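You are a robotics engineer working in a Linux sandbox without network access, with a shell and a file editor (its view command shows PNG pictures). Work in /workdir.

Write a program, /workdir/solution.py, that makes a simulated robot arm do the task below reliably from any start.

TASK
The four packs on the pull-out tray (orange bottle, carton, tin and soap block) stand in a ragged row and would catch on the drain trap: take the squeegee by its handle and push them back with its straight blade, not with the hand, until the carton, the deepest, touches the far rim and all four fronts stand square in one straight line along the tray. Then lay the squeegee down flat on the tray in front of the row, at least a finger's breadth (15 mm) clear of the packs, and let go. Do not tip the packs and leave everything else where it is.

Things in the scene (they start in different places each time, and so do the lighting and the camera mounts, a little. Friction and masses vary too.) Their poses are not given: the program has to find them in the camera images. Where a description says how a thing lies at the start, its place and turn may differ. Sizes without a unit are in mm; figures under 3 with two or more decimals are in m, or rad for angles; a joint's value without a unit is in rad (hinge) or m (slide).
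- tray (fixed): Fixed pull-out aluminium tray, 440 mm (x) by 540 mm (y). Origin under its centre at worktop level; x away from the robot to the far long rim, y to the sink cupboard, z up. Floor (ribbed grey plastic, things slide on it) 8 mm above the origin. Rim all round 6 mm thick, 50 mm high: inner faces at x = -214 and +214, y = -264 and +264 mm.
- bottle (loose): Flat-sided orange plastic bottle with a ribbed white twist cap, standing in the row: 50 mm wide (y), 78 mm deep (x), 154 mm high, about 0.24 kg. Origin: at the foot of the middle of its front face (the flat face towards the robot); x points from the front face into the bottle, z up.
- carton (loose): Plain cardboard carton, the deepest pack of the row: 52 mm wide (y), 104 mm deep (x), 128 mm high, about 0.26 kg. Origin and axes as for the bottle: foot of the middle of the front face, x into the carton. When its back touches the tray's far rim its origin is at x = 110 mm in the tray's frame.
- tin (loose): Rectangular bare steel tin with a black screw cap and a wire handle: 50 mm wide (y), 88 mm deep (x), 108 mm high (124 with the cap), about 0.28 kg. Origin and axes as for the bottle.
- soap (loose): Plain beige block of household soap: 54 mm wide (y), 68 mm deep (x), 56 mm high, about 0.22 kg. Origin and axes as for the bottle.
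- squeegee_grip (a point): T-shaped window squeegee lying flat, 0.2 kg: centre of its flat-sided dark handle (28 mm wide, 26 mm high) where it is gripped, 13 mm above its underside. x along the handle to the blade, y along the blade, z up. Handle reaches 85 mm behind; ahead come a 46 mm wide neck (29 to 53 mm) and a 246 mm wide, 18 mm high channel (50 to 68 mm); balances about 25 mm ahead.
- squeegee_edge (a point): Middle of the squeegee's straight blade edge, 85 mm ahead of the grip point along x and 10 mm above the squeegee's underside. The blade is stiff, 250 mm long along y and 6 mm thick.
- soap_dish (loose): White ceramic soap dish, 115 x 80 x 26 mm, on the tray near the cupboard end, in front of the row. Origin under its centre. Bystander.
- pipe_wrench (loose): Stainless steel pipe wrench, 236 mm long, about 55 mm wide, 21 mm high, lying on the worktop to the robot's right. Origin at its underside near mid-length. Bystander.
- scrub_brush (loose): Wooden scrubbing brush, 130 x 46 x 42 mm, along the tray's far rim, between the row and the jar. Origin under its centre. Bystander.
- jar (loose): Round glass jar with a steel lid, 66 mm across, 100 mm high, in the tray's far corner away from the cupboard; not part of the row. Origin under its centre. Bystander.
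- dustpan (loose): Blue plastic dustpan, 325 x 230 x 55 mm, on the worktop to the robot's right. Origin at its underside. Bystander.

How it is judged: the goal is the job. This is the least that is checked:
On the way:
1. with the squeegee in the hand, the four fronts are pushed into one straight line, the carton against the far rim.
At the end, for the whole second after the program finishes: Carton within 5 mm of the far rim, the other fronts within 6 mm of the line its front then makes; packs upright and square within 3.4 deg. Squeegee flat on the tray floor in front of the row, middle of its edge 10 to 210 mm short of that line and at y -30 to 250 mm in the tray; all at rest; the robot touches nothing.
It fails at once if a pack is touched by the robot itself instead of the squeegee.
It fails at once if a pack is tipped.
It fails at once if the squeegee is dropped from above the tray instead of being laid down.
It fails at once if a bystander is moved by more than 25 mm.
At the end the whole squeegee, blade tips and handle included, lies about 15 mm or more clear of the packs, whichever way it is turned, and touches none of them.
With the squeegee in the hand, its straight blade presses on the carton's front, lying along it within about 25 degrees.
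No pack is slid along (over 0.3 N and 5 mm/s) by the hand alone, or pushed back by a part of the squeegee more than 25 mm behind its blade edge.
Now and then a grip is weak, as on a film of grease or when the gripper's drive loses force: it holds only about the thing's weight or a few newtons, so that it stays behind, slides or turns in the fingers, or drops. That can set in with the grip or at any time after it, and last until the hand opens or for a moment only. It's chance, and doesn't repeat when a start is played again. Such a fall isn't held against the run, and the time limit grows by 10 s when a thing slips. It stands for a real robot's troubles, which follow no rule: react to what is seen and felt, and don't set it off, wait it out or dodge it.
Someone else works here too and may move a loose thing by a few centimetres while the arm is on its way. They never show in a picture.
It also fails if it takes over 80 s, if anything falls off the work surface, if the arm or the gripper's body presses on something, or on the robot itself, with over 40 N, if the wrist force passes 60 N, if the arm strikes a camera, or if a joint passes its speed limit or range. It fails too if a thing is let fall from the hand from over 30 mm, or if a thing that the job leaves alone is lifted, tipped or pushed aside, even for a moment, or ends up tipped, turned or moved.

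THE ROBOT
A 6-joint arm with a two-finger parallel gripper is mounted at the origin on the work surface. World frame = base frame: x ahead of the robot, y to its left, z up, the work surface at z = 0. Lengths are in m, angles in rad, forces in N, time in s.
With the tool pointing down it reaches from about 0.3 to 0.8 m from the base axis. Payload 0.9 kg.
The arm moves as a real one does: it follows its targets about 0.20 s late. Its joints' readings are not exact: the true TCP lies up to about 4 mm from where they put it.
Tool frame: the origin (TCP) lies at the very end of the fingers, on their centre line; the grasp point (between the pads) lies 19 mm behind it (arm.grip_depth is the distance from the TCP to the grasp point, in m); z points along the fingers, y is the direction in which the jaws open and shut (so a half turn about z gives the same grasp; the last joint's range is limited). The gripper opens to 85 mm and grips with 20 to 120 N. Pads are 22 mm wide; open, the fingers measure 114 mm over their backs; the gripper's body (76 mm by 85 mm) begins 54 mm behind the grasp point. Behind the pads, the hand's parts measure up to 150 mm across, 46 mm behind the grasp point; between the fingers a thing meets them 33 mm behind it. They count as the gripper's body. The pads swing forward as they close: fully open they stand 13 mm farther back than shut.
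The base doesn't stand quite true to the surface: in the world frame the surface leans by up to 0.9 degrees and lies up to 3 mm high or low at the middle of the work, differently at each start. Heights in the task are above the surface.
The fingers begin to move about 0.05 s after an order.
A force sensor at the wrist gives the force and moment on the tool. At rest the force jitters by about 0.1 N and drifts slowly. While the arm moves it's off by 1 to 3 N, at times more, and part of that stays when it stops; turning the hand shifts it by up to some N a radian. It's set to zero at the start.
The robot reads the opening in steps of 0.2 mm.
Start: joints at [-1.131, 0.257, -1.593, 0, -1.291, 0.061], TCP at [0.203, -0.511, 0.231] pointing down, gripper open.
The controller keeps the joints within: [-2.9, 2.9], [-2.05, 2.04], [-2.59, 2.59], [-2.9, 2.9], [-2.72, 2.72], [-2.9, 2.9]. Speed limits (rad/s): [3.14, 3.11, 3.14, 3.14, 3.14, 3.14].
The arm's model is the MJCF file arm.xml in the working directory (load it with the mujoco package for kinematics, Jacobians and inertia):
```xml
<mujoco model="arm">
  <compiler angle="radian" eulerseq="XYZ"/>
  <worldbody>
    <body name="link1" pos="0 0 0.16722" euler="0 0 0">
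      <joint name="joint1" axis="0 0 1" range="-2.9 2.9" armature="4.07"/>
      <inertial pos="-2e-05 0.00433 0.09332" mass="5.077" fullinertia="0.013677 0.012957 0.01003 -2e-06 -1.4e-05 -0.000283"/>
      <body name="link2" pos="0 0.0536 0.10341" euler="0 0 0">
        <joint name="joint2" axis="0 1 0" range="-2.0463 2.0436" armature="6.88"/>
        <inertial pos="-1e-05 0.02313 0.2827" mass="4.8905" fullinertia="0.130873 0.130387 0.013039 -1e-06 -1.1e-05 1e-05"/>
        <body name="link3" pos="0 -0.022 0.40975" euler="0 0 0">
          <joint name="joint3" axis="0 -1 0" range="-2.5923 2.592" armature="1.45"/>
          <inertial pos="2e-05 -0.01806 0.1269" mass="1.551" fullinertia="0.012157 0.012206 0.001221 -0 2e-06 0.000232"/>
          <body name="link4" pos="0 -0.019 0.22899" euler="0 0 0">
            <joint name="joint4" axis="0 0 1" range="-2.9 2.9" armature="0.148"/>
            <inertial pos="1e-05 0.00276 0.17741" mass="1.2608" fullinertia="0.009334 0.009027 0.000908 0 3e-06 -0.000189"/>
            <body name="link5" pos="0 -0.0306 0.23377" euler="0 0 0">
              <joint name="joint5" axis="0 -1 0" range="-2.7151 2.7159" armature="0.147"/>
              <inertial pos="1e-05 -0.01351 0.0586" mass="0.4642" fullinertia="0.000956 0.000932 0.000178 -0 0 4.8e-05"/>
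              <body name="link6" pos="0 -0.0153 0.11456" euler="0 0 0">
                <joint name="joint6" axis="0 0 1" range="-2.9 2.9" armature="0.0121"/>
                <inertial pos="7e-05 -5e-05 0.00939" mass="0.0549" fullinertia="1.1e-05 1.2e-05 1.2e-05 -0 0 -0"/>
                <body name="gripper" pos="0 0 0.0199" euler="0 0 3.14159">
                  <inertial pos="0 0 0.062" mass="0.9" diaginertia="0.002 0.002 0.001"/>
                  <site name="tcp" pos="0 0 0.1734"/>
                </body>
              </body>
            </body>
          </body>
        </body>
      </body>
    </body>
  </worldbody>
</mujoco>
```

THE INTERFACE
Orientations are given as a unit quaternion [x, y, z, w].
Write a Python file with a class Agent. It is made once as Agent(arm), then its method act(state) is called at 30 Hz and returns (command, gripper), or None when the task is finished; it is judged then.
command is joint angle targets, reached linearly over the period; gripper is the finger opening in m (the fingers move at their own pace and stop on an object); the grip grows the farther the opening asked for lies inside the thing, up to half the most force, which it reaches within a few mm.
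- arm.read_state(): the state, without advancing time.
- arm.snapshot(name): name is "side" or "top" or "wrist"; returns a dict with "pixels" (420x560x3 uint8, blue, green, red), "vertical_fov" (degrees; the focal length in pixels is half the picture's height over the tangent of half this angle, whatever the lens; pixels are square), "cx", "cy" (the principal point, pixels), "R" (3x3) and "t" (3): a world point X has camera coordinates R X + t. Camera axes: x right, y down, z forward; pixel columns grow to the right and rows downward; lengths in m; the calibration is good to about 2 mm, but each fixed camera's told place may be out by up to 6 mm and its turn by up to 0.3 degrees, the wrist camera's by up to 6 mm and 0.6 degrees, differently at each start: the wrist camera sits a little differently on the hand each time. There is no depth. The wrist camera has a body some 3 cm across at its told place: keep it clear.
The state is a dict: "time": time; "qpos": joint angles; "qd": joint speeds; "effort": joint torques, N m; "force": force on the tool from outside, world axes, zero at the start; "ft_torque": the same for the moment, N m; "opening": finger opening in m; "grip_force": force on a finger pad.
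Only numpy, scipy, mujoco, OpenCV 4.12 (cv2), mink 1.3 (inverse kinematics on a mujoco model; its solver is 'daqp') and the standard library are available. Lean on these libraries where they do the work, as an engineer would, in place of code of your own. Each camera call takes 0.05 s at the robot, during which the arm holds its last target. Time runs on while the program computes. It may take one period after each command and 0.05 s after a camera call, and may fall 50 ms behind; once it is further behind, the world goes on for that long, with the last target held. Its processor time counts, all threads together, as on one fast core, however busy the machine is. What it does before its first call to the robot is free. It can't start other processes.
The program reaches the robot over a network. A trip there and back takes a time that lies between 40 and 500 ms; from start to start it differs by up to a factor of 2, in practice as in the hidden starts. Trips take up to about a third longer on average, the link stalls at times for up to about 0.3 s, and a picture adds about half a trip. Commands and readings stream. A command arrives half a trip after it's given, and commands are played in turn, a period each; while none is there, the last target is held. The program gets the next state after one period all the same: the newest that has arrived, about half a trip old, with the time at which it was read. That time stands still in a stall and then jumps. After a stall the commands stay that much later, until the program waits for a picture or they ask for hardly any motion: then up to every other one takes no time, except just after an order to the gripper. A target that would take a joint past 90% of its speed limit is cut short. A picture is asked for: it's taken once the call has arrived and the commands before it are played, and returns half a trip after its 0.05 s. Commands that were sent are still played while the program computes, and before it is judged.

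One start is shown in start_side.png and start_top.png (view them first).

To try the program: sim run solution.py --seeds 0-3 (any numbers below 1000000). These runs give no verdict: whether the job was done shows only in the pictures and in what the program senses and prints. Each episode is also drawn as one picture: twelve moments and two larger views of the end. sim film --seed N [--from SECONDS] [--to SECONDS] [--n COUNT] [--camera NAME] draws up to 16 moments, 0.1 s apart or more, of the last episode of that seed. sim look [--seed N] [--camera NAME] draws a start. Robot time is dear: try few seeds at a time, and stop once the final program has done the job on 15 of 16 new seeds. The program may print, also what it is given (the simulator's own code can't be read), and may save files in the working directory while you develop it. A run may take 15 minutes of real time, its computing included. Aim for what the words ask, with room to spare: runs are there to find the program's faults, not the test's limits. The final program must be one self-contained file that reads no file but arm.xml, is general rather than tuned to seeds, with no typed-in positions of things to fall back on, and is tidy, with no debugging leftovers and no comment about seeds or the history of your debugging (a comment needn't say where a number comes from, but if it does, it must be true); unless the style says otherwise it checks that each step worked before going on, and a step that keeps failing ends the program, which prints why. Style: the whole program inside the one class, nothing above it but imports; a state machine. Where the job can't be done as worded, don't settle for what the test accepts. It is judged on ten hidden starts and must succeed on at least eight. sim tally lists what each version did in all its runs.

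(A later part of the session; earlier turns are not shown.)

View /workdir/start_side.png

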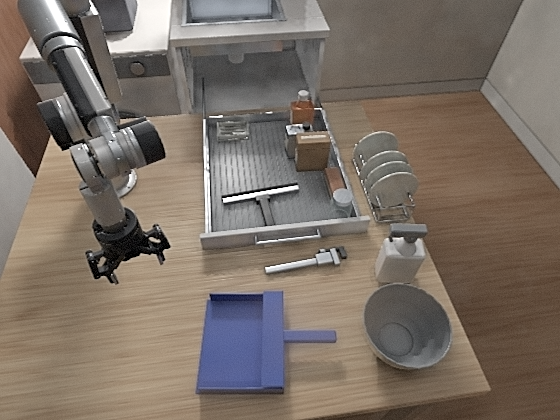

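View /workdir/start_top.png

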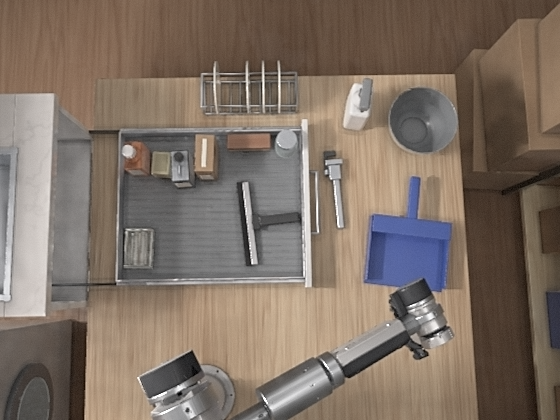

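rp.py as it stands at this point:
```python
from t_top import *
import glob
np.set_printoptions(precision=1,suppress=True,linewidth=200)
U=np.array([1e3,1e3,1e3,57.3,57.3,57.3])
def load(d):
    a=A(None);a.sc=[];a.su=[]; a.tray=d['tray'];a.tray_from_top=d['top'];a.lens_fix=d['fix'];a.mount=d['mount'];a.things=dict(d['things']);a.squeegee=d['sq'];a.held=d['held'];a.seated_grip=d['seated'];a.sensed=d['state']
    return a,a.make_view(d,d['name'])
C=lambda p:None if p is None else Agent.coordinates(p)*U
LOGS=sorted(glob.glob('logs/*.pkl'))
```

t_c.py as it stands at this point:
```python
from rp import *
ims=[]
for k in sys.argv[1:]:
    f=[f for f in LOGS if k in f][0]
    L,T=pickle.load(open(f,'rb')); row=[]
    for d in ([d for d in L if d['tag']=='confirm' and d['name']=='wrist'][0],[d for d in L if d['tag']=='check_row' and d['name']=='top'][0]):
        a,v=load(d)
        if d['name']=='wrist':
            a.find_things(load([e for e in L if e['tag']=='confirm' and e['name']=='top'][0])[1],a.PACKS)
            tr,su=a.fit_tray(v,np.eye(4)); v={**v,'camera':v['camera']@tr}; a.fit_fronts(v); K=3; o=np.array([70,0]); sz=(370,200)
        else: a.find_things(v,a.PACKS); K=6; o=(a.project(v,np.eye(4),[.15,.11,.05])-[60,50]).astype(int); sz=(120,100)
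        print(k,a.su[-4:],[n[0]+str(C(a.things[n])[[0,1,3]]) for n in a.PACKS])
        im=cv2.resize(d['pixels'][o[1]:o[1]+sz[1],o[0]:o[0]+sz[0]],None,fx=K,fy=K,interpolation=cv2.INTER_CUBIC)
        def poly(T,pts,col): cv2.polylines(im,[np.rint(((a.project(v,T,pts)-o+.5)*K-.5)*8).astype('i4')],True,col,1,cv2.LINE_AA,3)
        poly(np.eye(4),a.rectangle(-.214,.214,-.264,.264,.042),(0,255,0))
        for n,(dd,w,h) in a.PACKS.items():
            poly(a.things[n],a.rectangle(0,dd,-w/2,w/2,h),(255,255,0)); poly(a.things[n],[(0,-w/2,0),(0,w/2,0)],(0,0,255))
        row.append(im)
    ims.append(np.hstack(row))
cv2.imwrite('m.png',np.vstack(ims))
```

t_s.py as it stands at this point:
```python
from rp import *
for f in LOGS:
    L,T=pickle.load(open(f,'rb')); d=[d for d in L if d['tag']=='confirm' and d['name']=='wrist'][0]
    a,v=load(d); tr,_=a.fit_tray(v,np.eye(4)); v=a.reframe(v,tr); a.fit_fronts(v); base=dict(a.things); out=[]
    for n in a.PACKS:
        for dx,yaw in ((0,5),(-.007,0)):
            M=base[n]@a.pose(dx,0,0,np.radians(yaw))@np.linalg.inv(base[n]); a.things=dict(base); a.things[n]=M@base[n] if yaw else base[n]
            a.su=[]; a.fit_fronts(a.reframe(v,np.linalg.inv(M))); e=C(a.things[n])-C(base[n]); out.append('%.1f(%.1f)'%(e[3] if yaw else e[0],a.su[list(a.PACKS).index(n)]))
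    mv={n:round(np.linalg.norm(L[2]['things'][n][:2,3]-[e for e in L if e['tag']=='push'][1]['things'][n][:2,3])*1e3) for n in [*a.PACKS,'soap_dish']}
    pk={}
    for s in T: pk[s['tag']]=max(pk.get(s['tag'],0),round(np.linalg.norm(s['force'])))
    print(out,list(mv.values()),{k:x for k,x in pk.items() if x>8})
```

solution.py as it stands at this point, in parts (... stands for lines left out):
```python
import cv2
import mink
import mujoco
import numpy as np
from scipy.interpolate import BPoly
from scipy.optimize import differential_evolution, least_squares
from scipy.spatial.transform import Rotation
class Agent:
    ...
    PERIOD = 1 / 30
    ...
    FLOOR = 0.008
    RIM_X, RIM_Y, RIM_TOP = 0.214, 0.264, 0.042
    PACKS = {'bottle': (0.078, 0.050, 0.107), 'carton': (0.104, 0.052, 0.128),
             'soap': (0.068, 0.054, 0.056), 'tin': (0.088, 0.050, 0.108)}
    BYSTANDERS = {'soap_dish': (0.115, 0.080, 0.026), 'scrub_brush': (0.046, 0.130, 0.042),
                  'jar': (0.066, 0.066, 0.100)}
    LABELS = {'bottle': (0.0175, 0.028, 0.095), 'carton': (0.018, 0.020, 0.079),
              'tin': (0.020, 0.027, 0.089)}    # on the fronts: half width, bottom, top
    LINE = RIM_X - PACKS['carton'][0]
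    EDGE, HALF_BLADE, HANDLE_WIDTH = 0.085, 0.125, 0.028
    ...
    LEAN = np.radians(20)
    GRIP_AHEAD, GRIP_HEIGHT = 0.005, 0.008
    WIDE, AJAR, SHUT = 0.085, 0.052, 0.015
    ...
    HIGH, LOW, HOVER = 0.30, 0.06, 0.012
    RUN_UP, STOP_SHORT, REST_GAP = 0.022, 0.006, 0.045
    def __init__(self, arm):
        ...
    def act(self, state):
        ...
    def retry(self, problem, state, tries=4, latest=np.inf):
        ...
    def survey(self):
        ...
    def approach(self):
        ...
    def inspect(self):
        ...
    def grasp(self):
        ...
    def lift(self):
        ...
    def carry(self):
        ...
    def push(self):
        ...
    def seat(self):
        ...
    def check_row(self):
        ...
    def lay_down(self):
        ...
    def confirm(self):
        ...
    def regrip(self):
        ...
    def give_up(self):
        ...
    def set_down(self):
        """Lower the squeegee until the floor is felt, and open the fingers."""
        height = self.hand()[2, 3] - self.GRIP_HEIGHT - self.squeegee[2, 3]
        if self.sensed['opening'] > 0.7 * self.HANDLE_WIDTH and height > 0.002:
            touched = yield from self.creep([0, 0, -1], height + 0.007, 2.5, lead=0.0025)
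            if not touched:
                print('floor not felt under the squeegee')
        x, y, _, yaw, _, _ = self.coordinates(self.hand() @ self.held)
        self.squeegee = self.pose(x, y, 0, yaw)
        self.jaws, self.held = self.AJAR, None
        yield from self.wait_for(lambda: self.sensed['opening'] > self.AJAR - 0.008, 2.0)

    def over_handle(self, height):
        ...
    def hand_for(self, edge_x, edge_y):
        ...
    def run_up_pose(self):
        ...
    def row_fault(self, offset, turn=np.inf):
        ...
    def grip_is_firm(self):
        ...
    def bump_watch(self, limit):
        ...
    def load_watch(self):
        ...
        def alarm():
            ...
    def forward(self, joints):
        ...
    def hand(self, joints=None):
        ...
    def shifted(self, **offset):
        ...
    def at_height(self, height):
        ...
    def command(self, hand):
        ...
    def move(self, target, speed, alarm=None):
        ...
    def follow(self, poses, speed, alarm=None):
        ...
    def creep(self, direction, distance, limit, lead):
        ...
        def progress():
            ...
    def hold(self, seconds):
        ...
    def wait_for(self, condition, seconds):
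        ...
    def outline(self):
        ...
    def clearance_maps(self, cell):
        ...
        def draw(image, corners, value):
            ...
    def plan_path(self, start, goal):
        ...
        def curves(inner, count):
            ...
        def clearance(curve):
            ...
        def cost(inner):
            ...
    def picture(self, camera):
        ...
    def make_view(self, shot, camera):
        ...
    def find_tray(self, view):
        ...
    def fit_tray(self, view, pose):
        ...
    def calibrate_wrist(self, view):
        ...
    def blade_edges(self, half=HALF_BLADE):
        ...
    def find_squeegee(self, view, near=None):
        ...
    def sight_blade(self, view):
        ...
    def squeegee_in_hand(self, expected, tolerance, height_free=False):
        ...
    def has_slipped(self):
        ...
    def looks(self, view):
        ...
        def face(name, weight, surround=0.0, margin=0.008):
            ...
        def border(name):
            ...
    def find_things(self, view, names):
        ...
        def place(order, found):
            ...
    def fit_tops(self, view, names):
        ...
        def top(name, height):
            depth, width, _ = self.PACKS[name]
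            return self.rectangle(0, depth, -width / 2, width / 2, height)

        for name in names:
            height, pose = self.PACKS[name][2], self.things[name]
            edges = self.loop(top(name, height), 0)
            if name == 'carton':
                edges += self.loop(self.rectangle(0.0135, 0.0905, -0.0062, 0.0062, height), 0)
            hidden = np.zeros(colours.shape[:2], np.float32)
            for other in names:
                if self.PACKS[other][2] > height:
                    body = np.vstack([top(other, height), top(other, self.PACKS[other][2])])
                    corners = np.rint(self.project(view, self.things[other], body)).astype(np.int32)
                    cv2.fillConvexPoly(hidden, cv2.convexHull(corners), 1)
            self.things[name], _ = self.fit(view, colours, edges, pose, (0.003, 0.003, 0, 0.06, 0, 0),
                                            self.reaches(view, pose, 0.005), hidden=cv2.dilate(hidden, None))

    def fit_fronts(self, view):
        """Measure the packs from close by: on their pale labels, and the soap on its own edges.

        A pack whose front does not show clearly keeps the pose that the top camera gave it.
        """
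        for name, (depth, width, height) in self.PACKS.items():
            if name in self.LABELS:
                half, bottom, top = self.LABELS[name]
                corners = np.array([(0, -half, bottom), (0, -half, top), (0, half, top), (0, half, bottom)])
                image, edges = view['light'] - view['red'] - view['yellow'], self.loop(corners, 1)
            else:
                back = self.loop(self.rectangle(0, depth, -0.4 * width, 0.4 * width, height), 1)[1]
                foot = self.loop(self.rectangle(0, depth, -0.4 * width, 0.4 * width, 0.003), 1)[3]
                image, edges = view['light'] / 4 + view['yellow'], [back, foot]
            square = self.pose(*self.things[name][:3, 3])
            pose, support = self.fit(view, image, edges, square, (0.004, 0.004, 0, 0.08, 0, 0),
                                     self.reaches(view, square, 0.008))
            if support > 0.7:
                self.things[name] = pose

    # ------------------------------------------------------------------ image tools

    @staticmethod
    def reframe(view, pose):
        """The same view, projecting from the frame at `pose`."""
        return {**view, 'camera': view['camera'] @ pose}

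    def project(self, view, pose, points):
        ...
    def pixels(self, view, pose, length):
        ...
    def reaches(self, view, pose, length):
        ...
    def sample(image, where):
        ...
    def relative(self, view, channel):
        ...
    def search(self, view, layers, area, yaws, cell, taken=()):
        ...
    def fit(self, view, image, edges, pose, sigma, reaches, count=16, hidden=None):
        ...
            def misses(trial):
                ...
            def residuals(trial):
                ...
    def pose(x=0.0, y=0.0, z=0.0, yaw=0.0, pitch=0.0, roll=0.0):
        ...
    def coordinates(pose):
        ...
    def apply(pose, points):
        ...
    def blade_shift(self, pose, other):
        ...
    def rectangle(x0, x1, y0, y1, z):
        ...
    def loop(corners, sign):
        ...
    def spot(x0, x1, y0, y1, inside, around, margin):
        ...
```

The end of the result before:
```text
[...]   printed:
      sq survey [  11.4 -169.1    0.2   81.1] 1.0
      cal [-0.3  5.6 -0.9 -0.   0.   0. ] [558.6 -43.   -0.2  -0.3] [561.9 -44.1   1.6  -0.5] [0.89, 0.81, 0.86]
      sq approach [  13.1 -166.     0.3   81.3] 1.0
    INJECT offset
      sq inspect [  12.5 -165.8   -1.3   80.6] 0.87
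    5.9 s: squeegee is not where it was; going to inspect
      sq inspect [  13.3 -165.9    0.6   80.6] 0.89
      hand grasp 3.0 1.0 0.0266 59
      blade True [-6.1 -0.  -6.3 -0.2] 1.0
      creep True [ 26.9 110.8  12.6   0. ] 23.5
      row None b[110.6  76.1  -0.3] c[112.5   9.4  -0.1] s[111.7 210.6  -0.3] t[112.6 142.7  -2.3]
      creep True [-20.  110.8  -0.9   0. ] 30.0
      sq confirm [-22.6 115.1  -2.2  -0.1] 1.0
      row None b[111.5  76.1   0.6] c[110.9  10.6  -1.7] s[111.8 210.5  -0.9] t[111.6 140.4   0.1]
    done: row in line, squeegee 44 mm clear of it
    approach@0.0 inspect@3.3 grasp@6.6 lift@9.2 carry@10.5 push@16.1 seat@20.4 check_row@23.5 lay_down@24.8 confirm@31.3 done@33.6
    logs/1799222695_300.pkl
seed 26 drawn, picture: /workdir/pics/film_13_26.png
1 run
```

```bash
cd /workdir; python3 - <<'E'
s=open('solution.py').read()
def R(a,b):
    global s
    assert a in s,a
    s=s.replace(a,b)
def between(a,b,new):
    global s
    i=s.index(a); j=s.index(b,i); s=s[:i]+new+s[j:]
between("    def fit_fronts(self","    # ------------------------------------------------------------------ image tools",'''    def fit_fronts(self, view):
        """Measure the packs from close by: on their pale labels, and the soap on its top.

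        A pack whose label does not show clearly keeps the pose that the top camera gave it.
        """
        paleness = view['light'] - view['red'] - view['yellow']
        for name, (half, bottom, top) in self.LABELS.items():
            label = np.array([(0, -half, bottom), (0, -half, top), (0, half, top), (0, half, bottom)])
            square = self.pose(*self.things[name][:3, 3])
            pose, support = self.fit(view, paleness, self.loop(label, 1), square, (0.004, 0.004, 0, 0.15, 0, 0),
                                     (*self.reaches(view, square, 0.008), 2))
            if support > 0.75:
                self.things[name] = pose
        self.fit_tops(view, ['soap'])

''')
R("""            for other in names:
                if self.PACKS[other][2] > height:""","""            for other in self.PACKS:
                if other in self.things and self.PACKS[other][2] > height:""")
open('solution.py','w').write(s)
s=open('t_s.py').read()
s=s.replace("a.things[n]=M@base[n] if yaw else base[n]","a.things[n]=M@base[n]@a.pose(yaw=-.05) if yaw else a.pose(-.005)@base[n]").replace("a.su[list(a.PACKS).index(n)]","a.su[['bottle','carton','tin','soap'].index(n)]").replace("np.linalg.inv(M)))","np.linalg.inv(M)))").replace("print(out,list(mv.values()),{k:x for k,x in pk.items() if x>8})","print(out,[C(base[n])[[0,3]] for n in a.PACKS])")
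open('t_s.py','w').write(s)
E
python3 t_s.py; python3 - <<'E'
from rp import *
for f in (LOGS[1],LOGS[7]):
    L,T=pickle.load(open(f,'rb')); a,v=load(L[3]); X=[s for s in T if s['tag'] in('grasp','lift')]
    for s in X[42:88:2]: print(s['tag'],'%.2f'%s['time'],C(a.hand(s['q']))[:3],C(a.hand(s['qpos']))[:3],s['force'],round(s['opening']*1e3,1),round(s['grip_force']),s['jaws'])
    print()
E
```

```text
['4.9(1.0)', '-7.0(1.0)', '3.8(1.0)', '-7.2(1.0)', '4.7(1.0)', '-7.0(1.0)', '4.8(1.0)', '-7.0(1.0)'] [array([109.8,   0.3]), array([108.8,   1.7]), array([110.8,   0.2]), array([109.6,  -0.3])]
['4.9(1.0)', '-7.0(1.0)', '4.8(1.0)', '-7.0(1.0)', '4.7(0.9)', '-6.9(1.0)', '4.8(0.9)', '-7.0(0.9)'] [array([110.7,   1. ]), array([110.6,   0.3]), array([110.1,  -0.3]), array([110.3,   0.6])]
['4.9(1.0)', '-6.9(1.0)', '4.4(1.0)', '-7.0(1.0)', '4.0(0.8)', '-7.0(0.8)', '4.9(1.0)', '-7.0(1.0)'] [array([111.6,   0.4]), array([110.9,  -1.7]), array([110.5,   0.8]), array([110.6,  -0.8])]
['4.9(1.0)', '-7.0(1.0)', '4.9(1.0)', '-7.0(1.0)', '4.6(1.0)', '-7.0(1.0)', '4.7(1.0)', '-7.1(1.0)'] [array([109.6,  -0.1]), array([109.2,  -1.5]), array([110.3,  -0.1]), array([109.1,   1.9])]
['4.4(1.0)', '-7.0(1.0)', '4.6(1.0)', '-7.0(1.0)', '3.6(0.8)', '-7.0(0.8)', '4.9(1.0)', '-7.0(1.0)'] [array([109.5,  -0.6]), array([110.2,  -1.7]), array([110.5,   0.5]), array([110.3,   0.4])]
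['4.9(1.0)', '-7.0(1.0)', '3.4(1.0)', '-7.0(1.0)', '2.0(0.6)', '-6.9(0.6)', '4.7(1.0)', '-7.1(1.0)'] [array([109.2,   0.4]), array([109.3,  -0.2]), array([110.4,   3.9]), array([110.7,  -0.6])]
['4.7(1.0)', '-7.0(1.0)', '4.9(1.0)', '-7.0(1.0)', '4.5(1.0)', '-7.0(1.0)', '4.7(1.0)', '-7.1(1.0)'] [array([111.9,  -0.5]), array([110.3,   1.5]), array([111.8,   1. ]), array([113.2,  -0.8])]
['4.9(1.0)', '-7.0(1.0)', '4.8(1.0)', '-7.0(1.0)', '4.5(1.0)', '-6.9(1.0)', '2.1(0.7)', '-5.0(0.7)'] [array([112. ,  -0.5]), array([110. ,  -1.5]), array([110.8,  -0.2]), array([113. ,  -2.6])]
['4.7(1.0)', '-7.0(1.0)', '4.9(1.0)', '-7.0(1.0)', '4.8(1.0)', '-7.0(1.0)', '4.9(1.0)', '-7.0(1.0)'] [array([111.5,   0.8]), array([110.9,  -1.8]), array([111.6,  -0.5]), array([111.6,   0.2])]
grasp 8.45 [  -6.6 -155.5   10. ] [  -6.6 -155.4   21.1] [-2.2 -2.9 -0.3] 52.0 0 0.052
grasp 8.52 [  -6.6 -155.5   10. ] [  -6.7 -155.4   18.3] [-2.1 -3.  -0.2] 52.0 0 0.052
grasp 8.62 [  -6.6 -155.5   10. ] [  -6.8 -155.4   15.3] [-2.1 -3.3 -0.3] 52.0 0 0.015
grasp 8.69 [  -6.6 -155.5   10. ] [  -6.7 -155.5   13.5] [-2.2 -3.3  0.3] 52.0 0 0.015
grasp 8.76 [  -6.6 -155.5   10. ] [  -6.7 -155.5   12.1] [-2.1 -3.4  0.1] 52.0 0 0.015
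grasp 8.82 [  -6.6 -155.5   10. ] [  -6.7 -155.4   11.2] [-2.2 -3.4 -0.3] 52.0 0 0.015
grasp 8.88 [  -6.6 -155.5   10. ] [  -6.7 -155.4   10.6] [-2.2 -3.2 -0.3] 52.0 0 0.015
grasp 8.96 [  -6.6 -155.5   10. ] [  -6.6 -155.5   10.3] [-2.  -3.2 -0.3] 52.0 0 0.015
grasp 9.00 [  -6.6 -155.5   10. ] [  -6.6 -155.5   10.3] [-1.9 -3.  -0.4] 47.4 0 0.015
grasp 9.04 [  -6.6 -155.5   10. ] [  -6.6 -155.5   10.2] [-1.8 -3.2 -0.4] 41.2 0 0.015
grasp 9.11 [  -6.6 -155.5   10. ] [  -6.6 -155.5   10.1] [-2.  -3.1 -0.4] 31.2 0 0.015
lift 9.73 [  -6.6 -155.5   10.5] [  -6.4 -155.6   10.4] [-2.8 -4.3 21.9] 26.6 58 0.015
lift 9.77 [  -6.6 -155.5   12. ] [  -6.4 -155.6   10.4] [-2.7 -4.3 21.9] 26.6 58 0.015
lift 9.82 [  -6.6 -155.5   14.1] [  -6.4 -155.6   10.4] [-2.7 -4.3 21.8] 26.6 58 0.015
lift 9.94 [  -6.6 -155.5   16.6] [  -6.4 -155.6   10.4] [-2.6 -4.3 21.9] 26.6 58 0.015
lift 10.02 [  -6.6 -155.5   19. ] [  -6.4 -155.6   10.4] [-2.5 -4.3 21.9] 26.6 58 0.015
lift 10.08 [  -6.6 -155.5   20.8] [  -6.4 -155.6   10.4] [-2.6 -4.4 21.9] 26.6 58 0.015
lift 10.15 [  -6.6 -155.5   21.8] [  -6.4 -155.6   10.4] [-2.6 -4.3 21.9] 26.6 58 0.015
lift 10.21 [  -6.6 -155.5   22. ] [  -6.4 -155.6   10.4] [-2.2 -4.7 21.3] 26.6 58 0.015
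lift 10.27 [  -6.6 -155.5   22. ] [  -6.4 -155.6   10.4] [-0.9 -5.2 19.7] 26.6 58 0.015
lift 10.35 [  -6.6 -155.5   22. ] [  -6.5 -155.6   10.4] [-1.1 -3.6  1.2] 26.6 59 0.015
lift 10.42 [  -6.6 -155.5   22. ] [  -7.  -155.2   11.1] [-2.7 -3.2 -3. ] 26.6 59 0.015
lift 10.46 [  -6.6 -155.5   22. ] [  -7.4 -154.9   12.2] [-2.1 -2.9 -2.7] 26.6 59 0.015

grasp 7.99 [  10.2 -162.8    9.6] [  10.5 -162.2   24.9] [-4.8  0.4  0.2] 52.0 0 0.052
grasp 8.02 [  10.2 -162.8    9.6] [  10.5 -162.2   23.7] [-4.9  0.2 -0.3] 52.0 0 0.052
grasp 8.08 [  10.2 -162.8    9.6] [  10.4 -162.3   20.7] [-4.7  0.1 -0.2] 52.0 0 0.015
grasp 8.18 [  10.2 -162.8    9.6] [  10.2 -162.5   16.8] [-4.8  0.2 -0.3] 52.0 0 0.015
grasp 8.26 [  10.2 -162.8    9.6] [  10.1 -162.6   13.8] [-5.1  0.7  0.2] 52.0 0 0.015
grasp 8.32 [  10.2 -162.8    9.6] [  10.1 -162.6   12.1] [-5.1  0.5  0.1] 52.0 0 0.015
grasp 8.40 [  10.2 -162.8    9.6] [  10.1 -162.7   10.8] [-5.   0.2  0.1] 52.0 0 0.015
grasp 8.44 [  10.2 -162.8    9.6] [  10.1 -162.7   10.4] [-5.1  0.   0.1] 52.0 0 0.015
grasp 8.50 [  10.2 -162.8    9.6] [  10.2 -162.7   10.1] [-4.5  0.3  0. ] 50.6 0 0.015
grasp 8.58 [  10.2 -162.8    9.6] [  10.2 -162.8    9.9] [-4.9  0.3 -0. ] 38.8 0 0.015
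grasp 8.65 [  10.2 -162.8    9.6] [  10.2 -162.8    9.9] [-5.5  0.6  0.6] 28.8 0 0.015
lift 9.31 [  10.2 -162.8   10.1] [  10.4 -162.9   10. ] [-5.4 -0.9 16.1] 26.6 59 0.015
lift 9.38 [  10.2 -162.8   11.6] [  10.4 -162.9   10. ] [-5.5 -0.8 16. ] 26.6 59 0.015
lift 9.45 [  10.2 -162.8   13.8] [  10.4 -162.9   10. ] [-5.4 -0.9 16.1] 26.6 59 0.015
lift 9.50 [  10.2 -162.8   16.2] [  10.4 -162.9   10. ] [-5.5 -1.  16.1] 26.6 59 0.015
lift 9.57 [  10.2 -162.8   18.6] [  10.4 -162.9   10. ] [-5.5 -0.9 16.1] 26.6 59 0.015
lift 9.65 [  10.2 -162.8   20.5] [  10.4 -162.9   10. ] [-5.5 -1.  16.1] 26.6 59 0.015
lift 9.71 [  10.2 -162.8   21.5] [  10.4 -162.9   10. ] [-5.5 -0.9 16.1] 26.6 59 0.015
lift 9.77 [  10.2 -162.8   21.6] [  10.4 -162.9   10. ] [-5.4 -0.9 16. ] 26.6 59 0.015
lift 9.85 [  10.2 -162.8   21.6] [  10.4 -162.9   10.1] [-3.6 -1.4  5.8] 26.6 59 0.015
lift 9.92 [  10.2 -162.8   21.6] [  10.  -162.6   10.5] [-5.4 -0.  -1.7] 26.6 59 0.015
lift 9.94 [  10.2 -162.8   21.6] [   9.8 -162.3   11. ] [-5.7  0.4 -2.3] 26.6 59 0.015
lift 10.01 [  10.2 -162.8   21.6] [   9.5 -161.8   13.1] [-5.2 -0.1 -2.1] 26.6 59 0.015
```

```bash
cd /workdir; sed -i 's/height + 0.007, 2.5/height + 0.009, 2.5/' solution.py; python3 t_c.py _251 _256 _262; sed -n 1,330p solution.py
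```

View /workdir/m.png

```text
_251 [1.0, 1.0, 1.0, 0.95] ['b[109.3  15.4   0.4]', 'c[109.3  78.7  -0. ]', 's[110.8 145.5  -0.4]', 't[110.7 205.9  -0.6]']
_251 [0.97, 0.98, 1.0, 0.75] ['b[111.2  14.5  -0.2]', 'c[110.4  79.5  -0.7]', 's[111.6 145.9  -0.3]', 't[111.1 214.8  -5.6]']
_256 [1.0, 1.0, 0.72, 1.0] ['b[112.  208.7  -0.5]', 'c[110.    9.8  -1.5]', 's[110.8  75.2  -0.2]', 't[113.  144.3  -2.6]']
_256 [1.0, 1.0, 1.0, 1.0] ['b[110.9 211.5  -1.2]', 'c[109.1   9.5   0.5]', 's[110.5  76.5  -0.2]', 't[113.1 144.4  -2.7]']
_262 [1.0, 1.0, 1.0, 1.0] ['b[111.9 143.9  -0.5]', 'c[110.3 205.3   1.5]', 's[111.8  77.9   1. ]', 't[113.2  10.5  -0.8]']
_262 [0.92, 0.98, 1.0, 0.97] ['b[111.1 142.8   1.8]', 'c[111.7 208.5   0. ]', 's[111.8  75.9   0.7]', 't[115.    7.4   0.2]']
import cv2
import mink
import mujoco
import numpy as np
from scipy.interpolate import BPoly
from scipy.optimize import differential_evolution, least_squares
from scipy.spatial.transform import Rotation


class Agent:
    """Squares the row of packs with the squeegee, then lays the squeegee down.

    A state machine. Each state is a generator that yields once per control period and
    returns the name of the next state:

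        survey > approach > inspect > grasp > lift > carry > push > seat > check_row
               > lay_down > confirm > done

    A slipped grip leads through `regrip` back to `inspect`; a step that keeps failing leads
    to `give_up`. Poses are 4x4 matrices in the tray's frame, with z = 0 on the tray's floor,
    unless they are called world poses. The hand's frame sits at the TCP with x towards the
    wrist camera and z back up the fingers.
    """

    PERIOD = 1 / 30

    # The scene. Sizes are depth (x), width (y) and the height of the top face.
    FLOOR = 0.008
    RIM_X, RIM_Y, RIM_TOP = 0.214, 0.264, 0.042
    PACKS = {'bottle': (0.078, 0.050, 0.107), 'carton': (0.104, 0.052, 0.128),
             'soap': (0.068, 0.054, 0.056), 'tin': (0.088, 0.050, 0.108)}
    BYSTANDERS = {'soap_dish': (0.115, 0.080, 0.026), 'scrub_brush': (0.046, 0.130, 0.042),
                  'jar': (0.066, 0.066, 0.100)}
    LABELS = {'bottle': (0.0175, 0.028, 0.095), 'carton': (0.018, 0.020, 0.079),
              'tin': (0.020, 0.027, 0.089)}    # on the fronts: half width, bottom, top
    LINE = RIM_X - PACKS['carton'][0]
    EDGE, HALF_BLADE, HANDLE_WIDTH = 0.085, 0.125, 0.028

    # The hand leans back so that it and its camera stay well behind the blade.
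    LEAN = np.radians(20)
    GRIP_AHEAD, GRIP_HEIGHT = 0.005, 0.008
    WIDE, AJAR, SHUT = 0.085, 0.052, 0.015

    # Heights of the TCP for the two looks at the squeegee, and of the carried squeegee.
    HIGH, LOW, HOVER = 0.30, 0.06, 0.012
    RUN_UP, STOP_SHORT, REST_GAP = 0.022, 0.006, 0.045

    def __init__(self, arm):
        self.arm = arm
        self.kinematics = mink.Configuration(mujoco.MjModel.from_xml_path('arm.xml'))
        self.tcp_task = mink.FrameTask('tcp', 'site', position_cost=1.0, orientation_cost=0.5)
        self.flip = np.diag([1.0, -1.0, -1.0, 1.0])
        self.grip_pose = self.pose(self.GRIP_AHEAD, 0, self.GRIP_HEIGHT, 0, -self.LEAN)

        self.state, self.routine = 'survey', None
        self.failures = {}
        self.reason = None
        self.sensed = None
        self.joints = None
        self.jaws = self.WIDE

        self.tray = np.eye(4)            # world pose, as the arm's own readings place it
        self.tray_from_top = np.eye(4)   # world pose, as the top camera places it
        self.lens_fix = np.eye(4)        # told wrist camera frame to true one
        self.mount = None                # hand frame to told wrist camera frame
        self.things = {}                 # last seen pose of each pack and bystander
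        self.squeegee = None             # last seen pose of the squeegee lying loose
        self.held = None                 # squeegee in the hand's frame, for steering the blade
        self.seated_grip = None          # the same as the wrist camera saw it, to detect slip
        self.rim_felt = False
        self.row_done = False

    def act(self, state):
        self.sensed = state
        if self.joints is None:
            self.joints = np.array(state['qpos'])
        while self.state != 'done':
            if self.routine is None:
                self.routine = getattr(self, self.state)()
            try:
                next(self.routine)
                return self.joints, self.jaws
            except StopIteration as finished:
                self.state, self.routine = finished.value, None
        return None

    def retry(self, problem, state, tries=4, latest=np.inf):
        """Name the state that deals with a problem, or give up if it persists or time is short."""
        self.failures[problem] = self.failures.get(problem, 0) + 1
        if self.failures[problem] >= tries:
            self.reason = f'{problem} ({tries} times)'
        elif self.sensed['time'] > latest:
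            self.reason = f'{problem}, and there is no time to put it right'
        else:
            print(f"{self.sensed['time']:.1f} s: {problem}; going to {state}")
            return state
        return 'give_up'

    # ------------------------------------------------------------------ states

    def survey(self):
        """Find the tray and all that is on it from above, before the arm is in the way."""
        yield from self.hold(0.1)
        self.tray_from_top = np.eye(4)
        view = self.picture('top')
        tray = self.find_tray(view)
        if tray is None:
            return self.retry('tray not found', 'survey')
        self.tray = self.tray_from_top = tray
        view = self.reframe(view, tray)
        self.squeegee = self.find_squeegee(view)
        missing = self.find_things(view, [*self.PACKS, *self.BYSTANDERS])
        if self.squeegee is None:
            missing.append('squeegee')
        if missing:
            return self.retry(f"{', '.join(missing)} not found", 'survey')
        return 'approach'

    def approach(self):
        """Look from high above the squeegee; the first time, calibrate the wrist camera too."""
        if self.hand()[2, 3] < self.HIGH / 2:
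            yield from self.move(self.at_height(self.HIGH), 0.35)
        yield from self.move(self.over_handle(self.HIGH), 0.5)
        yield from self.hold(0.4)
        view = self.picture('wrist')
        if self.mount is None:
            view = self.calibrate_wrist(view)
            if view is None:
                return self.retry('fingers or tray rim not seen by the wrist camera', 'approach')
        found = self.find_squeegee(view)
        if found is None:
            return self.retry('squeegee not seen from above', 'approach')
        self.squeegee = found
        return 'inspect'

    def inspect(self):
        """Stop just over the handle and see that it is still there."""
        self.jaws = self.AJAR
        yield from self.move(self.over_handle(self.LOW), 0.3)
        yield from self.hold(0.35)
        found = self.find_squeegee(self.picture('wrist'), near=self.squeegee)
        if found is None:
            return self.retry('squeegee not under the hand', 'approach')
        shift = self.blade_shift(found, self.squeegee)
        self.squeegee = found
        if shift > 0.012:
            return self.retry('squeegee is not where it was', 'inspect')
        return 'grasp'

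    def grasp(self):
        yield from self.move(self.over_handle(0.036), 0.10)
        arrived = yield from self.move(self.over_handle(self.GRIP_HEIGHT), 0.05, self.bump_watch(8.0))
        if not arrived:
            yield from self.move(self.at_height(self.LOW), 0.10)
            return self.retry('fingers met something beside the handle', 'inspect')
        yield from self.hold(0.25)
        self.jaws = self.SHUT
        yield from self.wait_for(self.grip_is_firm, 2.0)
        self.held = np.linalg.inv(self.grip_pose)
        self.seated_grip = self.squeegee_in_hand(self.held, 0.012, height_free=True)
        if self.seated_grip is None:
            return self.retry('no firm grip on the handle', 'regrip')
        return 'lift'

    def lift(self):
        yield from self.move(self.shifted(z=self.HOVER), 0.04)
        yield from self.hold(0.35)
        if self.has_slipped():
            return self.retry('squeegee did not come up with the hand', 'regrip')
        return 'carry'

    def carry(self):
        """Take the squeegee, just above the floor, round to the front of the row."""
        self.find_things(self.picture('top'), [*self.PACKS, 'soap_dish'])
        path = self.plan_path(self.hand() @ self.held, self.run_up_pose())
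        if path is None:
            return self.retry('no clear way to the front of the row', 'carry')
        arrived = yield from self.follow([p @ np.linalg.inv(self.held) for p in path], 0.18,
                                         self.load_watch())
        yield from self.hold(0.3)
        if self.has_slipped():
            return self.retry('squeegee slipped on the way', 'regrip')
        if not arrived:
            return self.retry('load on the hand changed on the way', 'carry')
        return 'check_row' if self.row_done else 'push'

    def push(self):
        """Square the blade to the tray and sweep the packs to just short of the line."""
        self.rim_felt = False
        view = self.picture('top')
        self.find_things(view, self.PACKS)
        if not self.sight_blade(view):
            return self.retry('blade not seen from above', 'push')
        start, now = self.run_up_pose(), self.hand() @ self.held
        if abs(start[1, 3] - now[1, 3]) > 0.015:
            return self.retry('row is not where it was', 'carry')
        yield from self.move(self.hand_for(now[0, 3] + self.EDGE, start[1, 3]), 0.04)
        goal = self.hand_for(self.LINE - self.STOP_SHORT, start[1, 3])
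        arrived = yield from self.move(goal, 0.04, self.bump_watch(12.0))
        yield from self.hold(0.3)
        if self.has_slipped():
            yield from self.move(self.shifted(x=-self.RUN_UP), 0.05)
            return self.retry('squeegee slipped in the push', 'regrip')
        return 'seat' if arrived else 'check_row'

    def seat(self):
        """Push on slowly until the far rim is felt through the carton."""
        self.rim_felt = yield from self.creep([1, 0, 0], 2.5 * self.STOP_SHORT, 6.0, lead=0.0035)
        return 'check_row'

    def check_row(self):
        """Draw the blade back to where it will lie, and see whether the row stands right."""
        now = self.hand() @ self.held
        edge_x = min(self.LINE - self.REST_GAP, now[0, 3] + self.EDGE - self.RUN_UP)
        yield from self.move(self.hand_for(edge_x, now[1, 3]), 0.08)
        yield from self.hold(0.3)
        missing = self.find_things(self.picture('top'), self.PACKS)
        if not self.rim_felt:
            fault = 'far rim not felt'
        else:
            fault = f'{missing[0]} not seen' if missing else self.row_fault(0.006)
        self.row_done = fault is None
        if self.has_slipped():
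            return self.retry('squeegee slipped in the push', 'lay_down' if self.row_done else 'regrip')
        if fault:
            print(fault)
            return self.retry('row not straight after the push', 'push', tries=3, latest=60)
        return 'lay_down'

    def lay_down(self):
        yield from self.set_down()
        yield from self.move(self.at_height(self.LOW), 0.12)
        return 'confirm'

    def confirm(self):
        """From above the row, with the hand clear, check the row and the squeegee closely."""
        self.find_things(self.picture('top'), self.PACKS)
        yield from self.move(self.at_height(self.HIGH / 2), 0.35)
        yield from self.move(self.pose(0, 0.09, self.HIGH, 0, -self.LEAN), 0.3)
        yield from self.hold(0.4)
        view = self.picture('wrist')
        found = self.find_squeegee(view, near=self.squeegee)
        if found is None:
            return self.retry('squeegee not where it was laid', 'approach', tries=2, latest=58)
        self.squeegee = found
        tray, _ = self.fit_tray(view, np.eye(4))
        self.fit_fronts(self.reframe(view, tray))
        fault = self.row_fault(0.005, np.radians(3.4))
        if fault:
            self.row_done = False
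            print(fault)
            return self.retry('row not straight at the end', 'inspect', tries=2, latest=52)
        found = np.linalg.inv(tray) @ found
        outline = self.apply(found, self.outline())
        edge = self.apply(found, [self.EDGE, 0, 0])
        gap = min(self.things[name][0, 3] for name in self.PACKS) - outline[:, 0].max()
        if gap < 0.022 or edge[0] < self.LINE - 0.19 or not -0.02 < edge[1] < 0.24:
            return self.retry('squeegee does not lie clear in front of the row', 'inspect', latest=62)
        print(f'done: row in line, squeegee {1000 * gap:.0f} mm clear of it')
        return 'done'

    def regrip(self):
        """Put the squeegee down and let go, so as to take it afresh."""
        yield from self.set_down()
        yield from self.move(self.at_height(self.LOW), 0.15)
        yield from self.hold(0.3)
        found = self.find_squeegee(self.picture('wrist'), near=self.squeegee)
        if found is None:
            return 'approach'
        self.squeegee = found
        return 'inspect'

    def give_up(self):
        print(f'giving up: {self.reason}')
        if self.held is not None:
            yield from self.set_down()
            yield from self.move(self.at_height(self.LOW), 0.12)
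        yield from self.hold(0.3)
        return 'done'

    # ------------------------------------------------------------------ steps shared by states

    def set_down(self):
        """Lower the squeegee until the floor is felt, and open the fingers."""
        height = self.hand()[2, 3] - self.GRIP_HEIGHT - self.squeegee[2, 3]
        if self.sensed['opening'] > 0.7 * self.HANDLE_WIDTH and height > 0.002:
            touched = yield from self.creep([0, 0, -1], height + 0.009, 2.5, lead=0.0025)
            if not touched:
                print('floor not felt under the squeegee')
        x, y, _, yaw, _, _ = self.coordinates(self.hand() @ self.held)
        self.squeegee = self.pose(x, y, 0, yaw)
        self.jaws, self.held = self.AJAR, None
        yield from self.wait_for(lambda: self.sensed['opening'] > self.AJAR - 0.008, 2.0)

    def over_handle(self, height):
        return self.squeegee @ self.pose(z=height - self.GRIP_HEIGHT) @ self.grip_pose

    def hand_for(self, edge_x, edge_y):
        """The hand pose that holds the blade square to the tray, its middle at the given place."""
        height = (self.hand() @ self.held)[2, 3]
        return self.pose(edge_x - self.EDGE, edge_y, height) @ np.linalg.inv(self.held)

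    def run_up_pose(self):
        """Where the squeegee starts its push: centred on the row, a little in front of it."""
        fronts = np.array([self.things[name][:2, 3] for name in self.PACKS])
        middle = (fronts[:, 1].min() + fronts[:, 1].max()) / 2
        short = fronts[fronts[:, 0] < self.LINE - 0.006, 1]
        if len(short):
            middle = np.clip(middle, *sorted([short.max() - 0.1, short.min() + 0.1]))
        middle = min(middle, self.RIM_Y - self.HALF_BLADE - 0.010)
        gap = self.REST_GAP if self.row_done else self.RUN_UP
        return self.pose(fronts[:, 0].min() - gap - self.EDGE, middle,
                         (self.hand() @ self.held)[2, 3])

    def row_fault(self, offset, turn=np.inf):
        """What is wrong with the row as last seen, beyond the given limits, or None."""
        line = self.things['carton'][0, 3]
        if line < self.LINE - offset:
            return 'carton short of the rim'
        for name in self.PACKS:
            x, _, _, yaw, _, _ = self.coordinates(self.things[name])
            if abs(x - line) > offset:
                return f'{name} out of line'
            if abs(yaw) > turn:
                return f'{name} askew'
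        return None

    def grip_is_firm(self):
        return (abs(self.sensed['opening'] - self.HANDLE_WIDTH) < 0.004
                and self.sensed['grip_force'] > 35)
```

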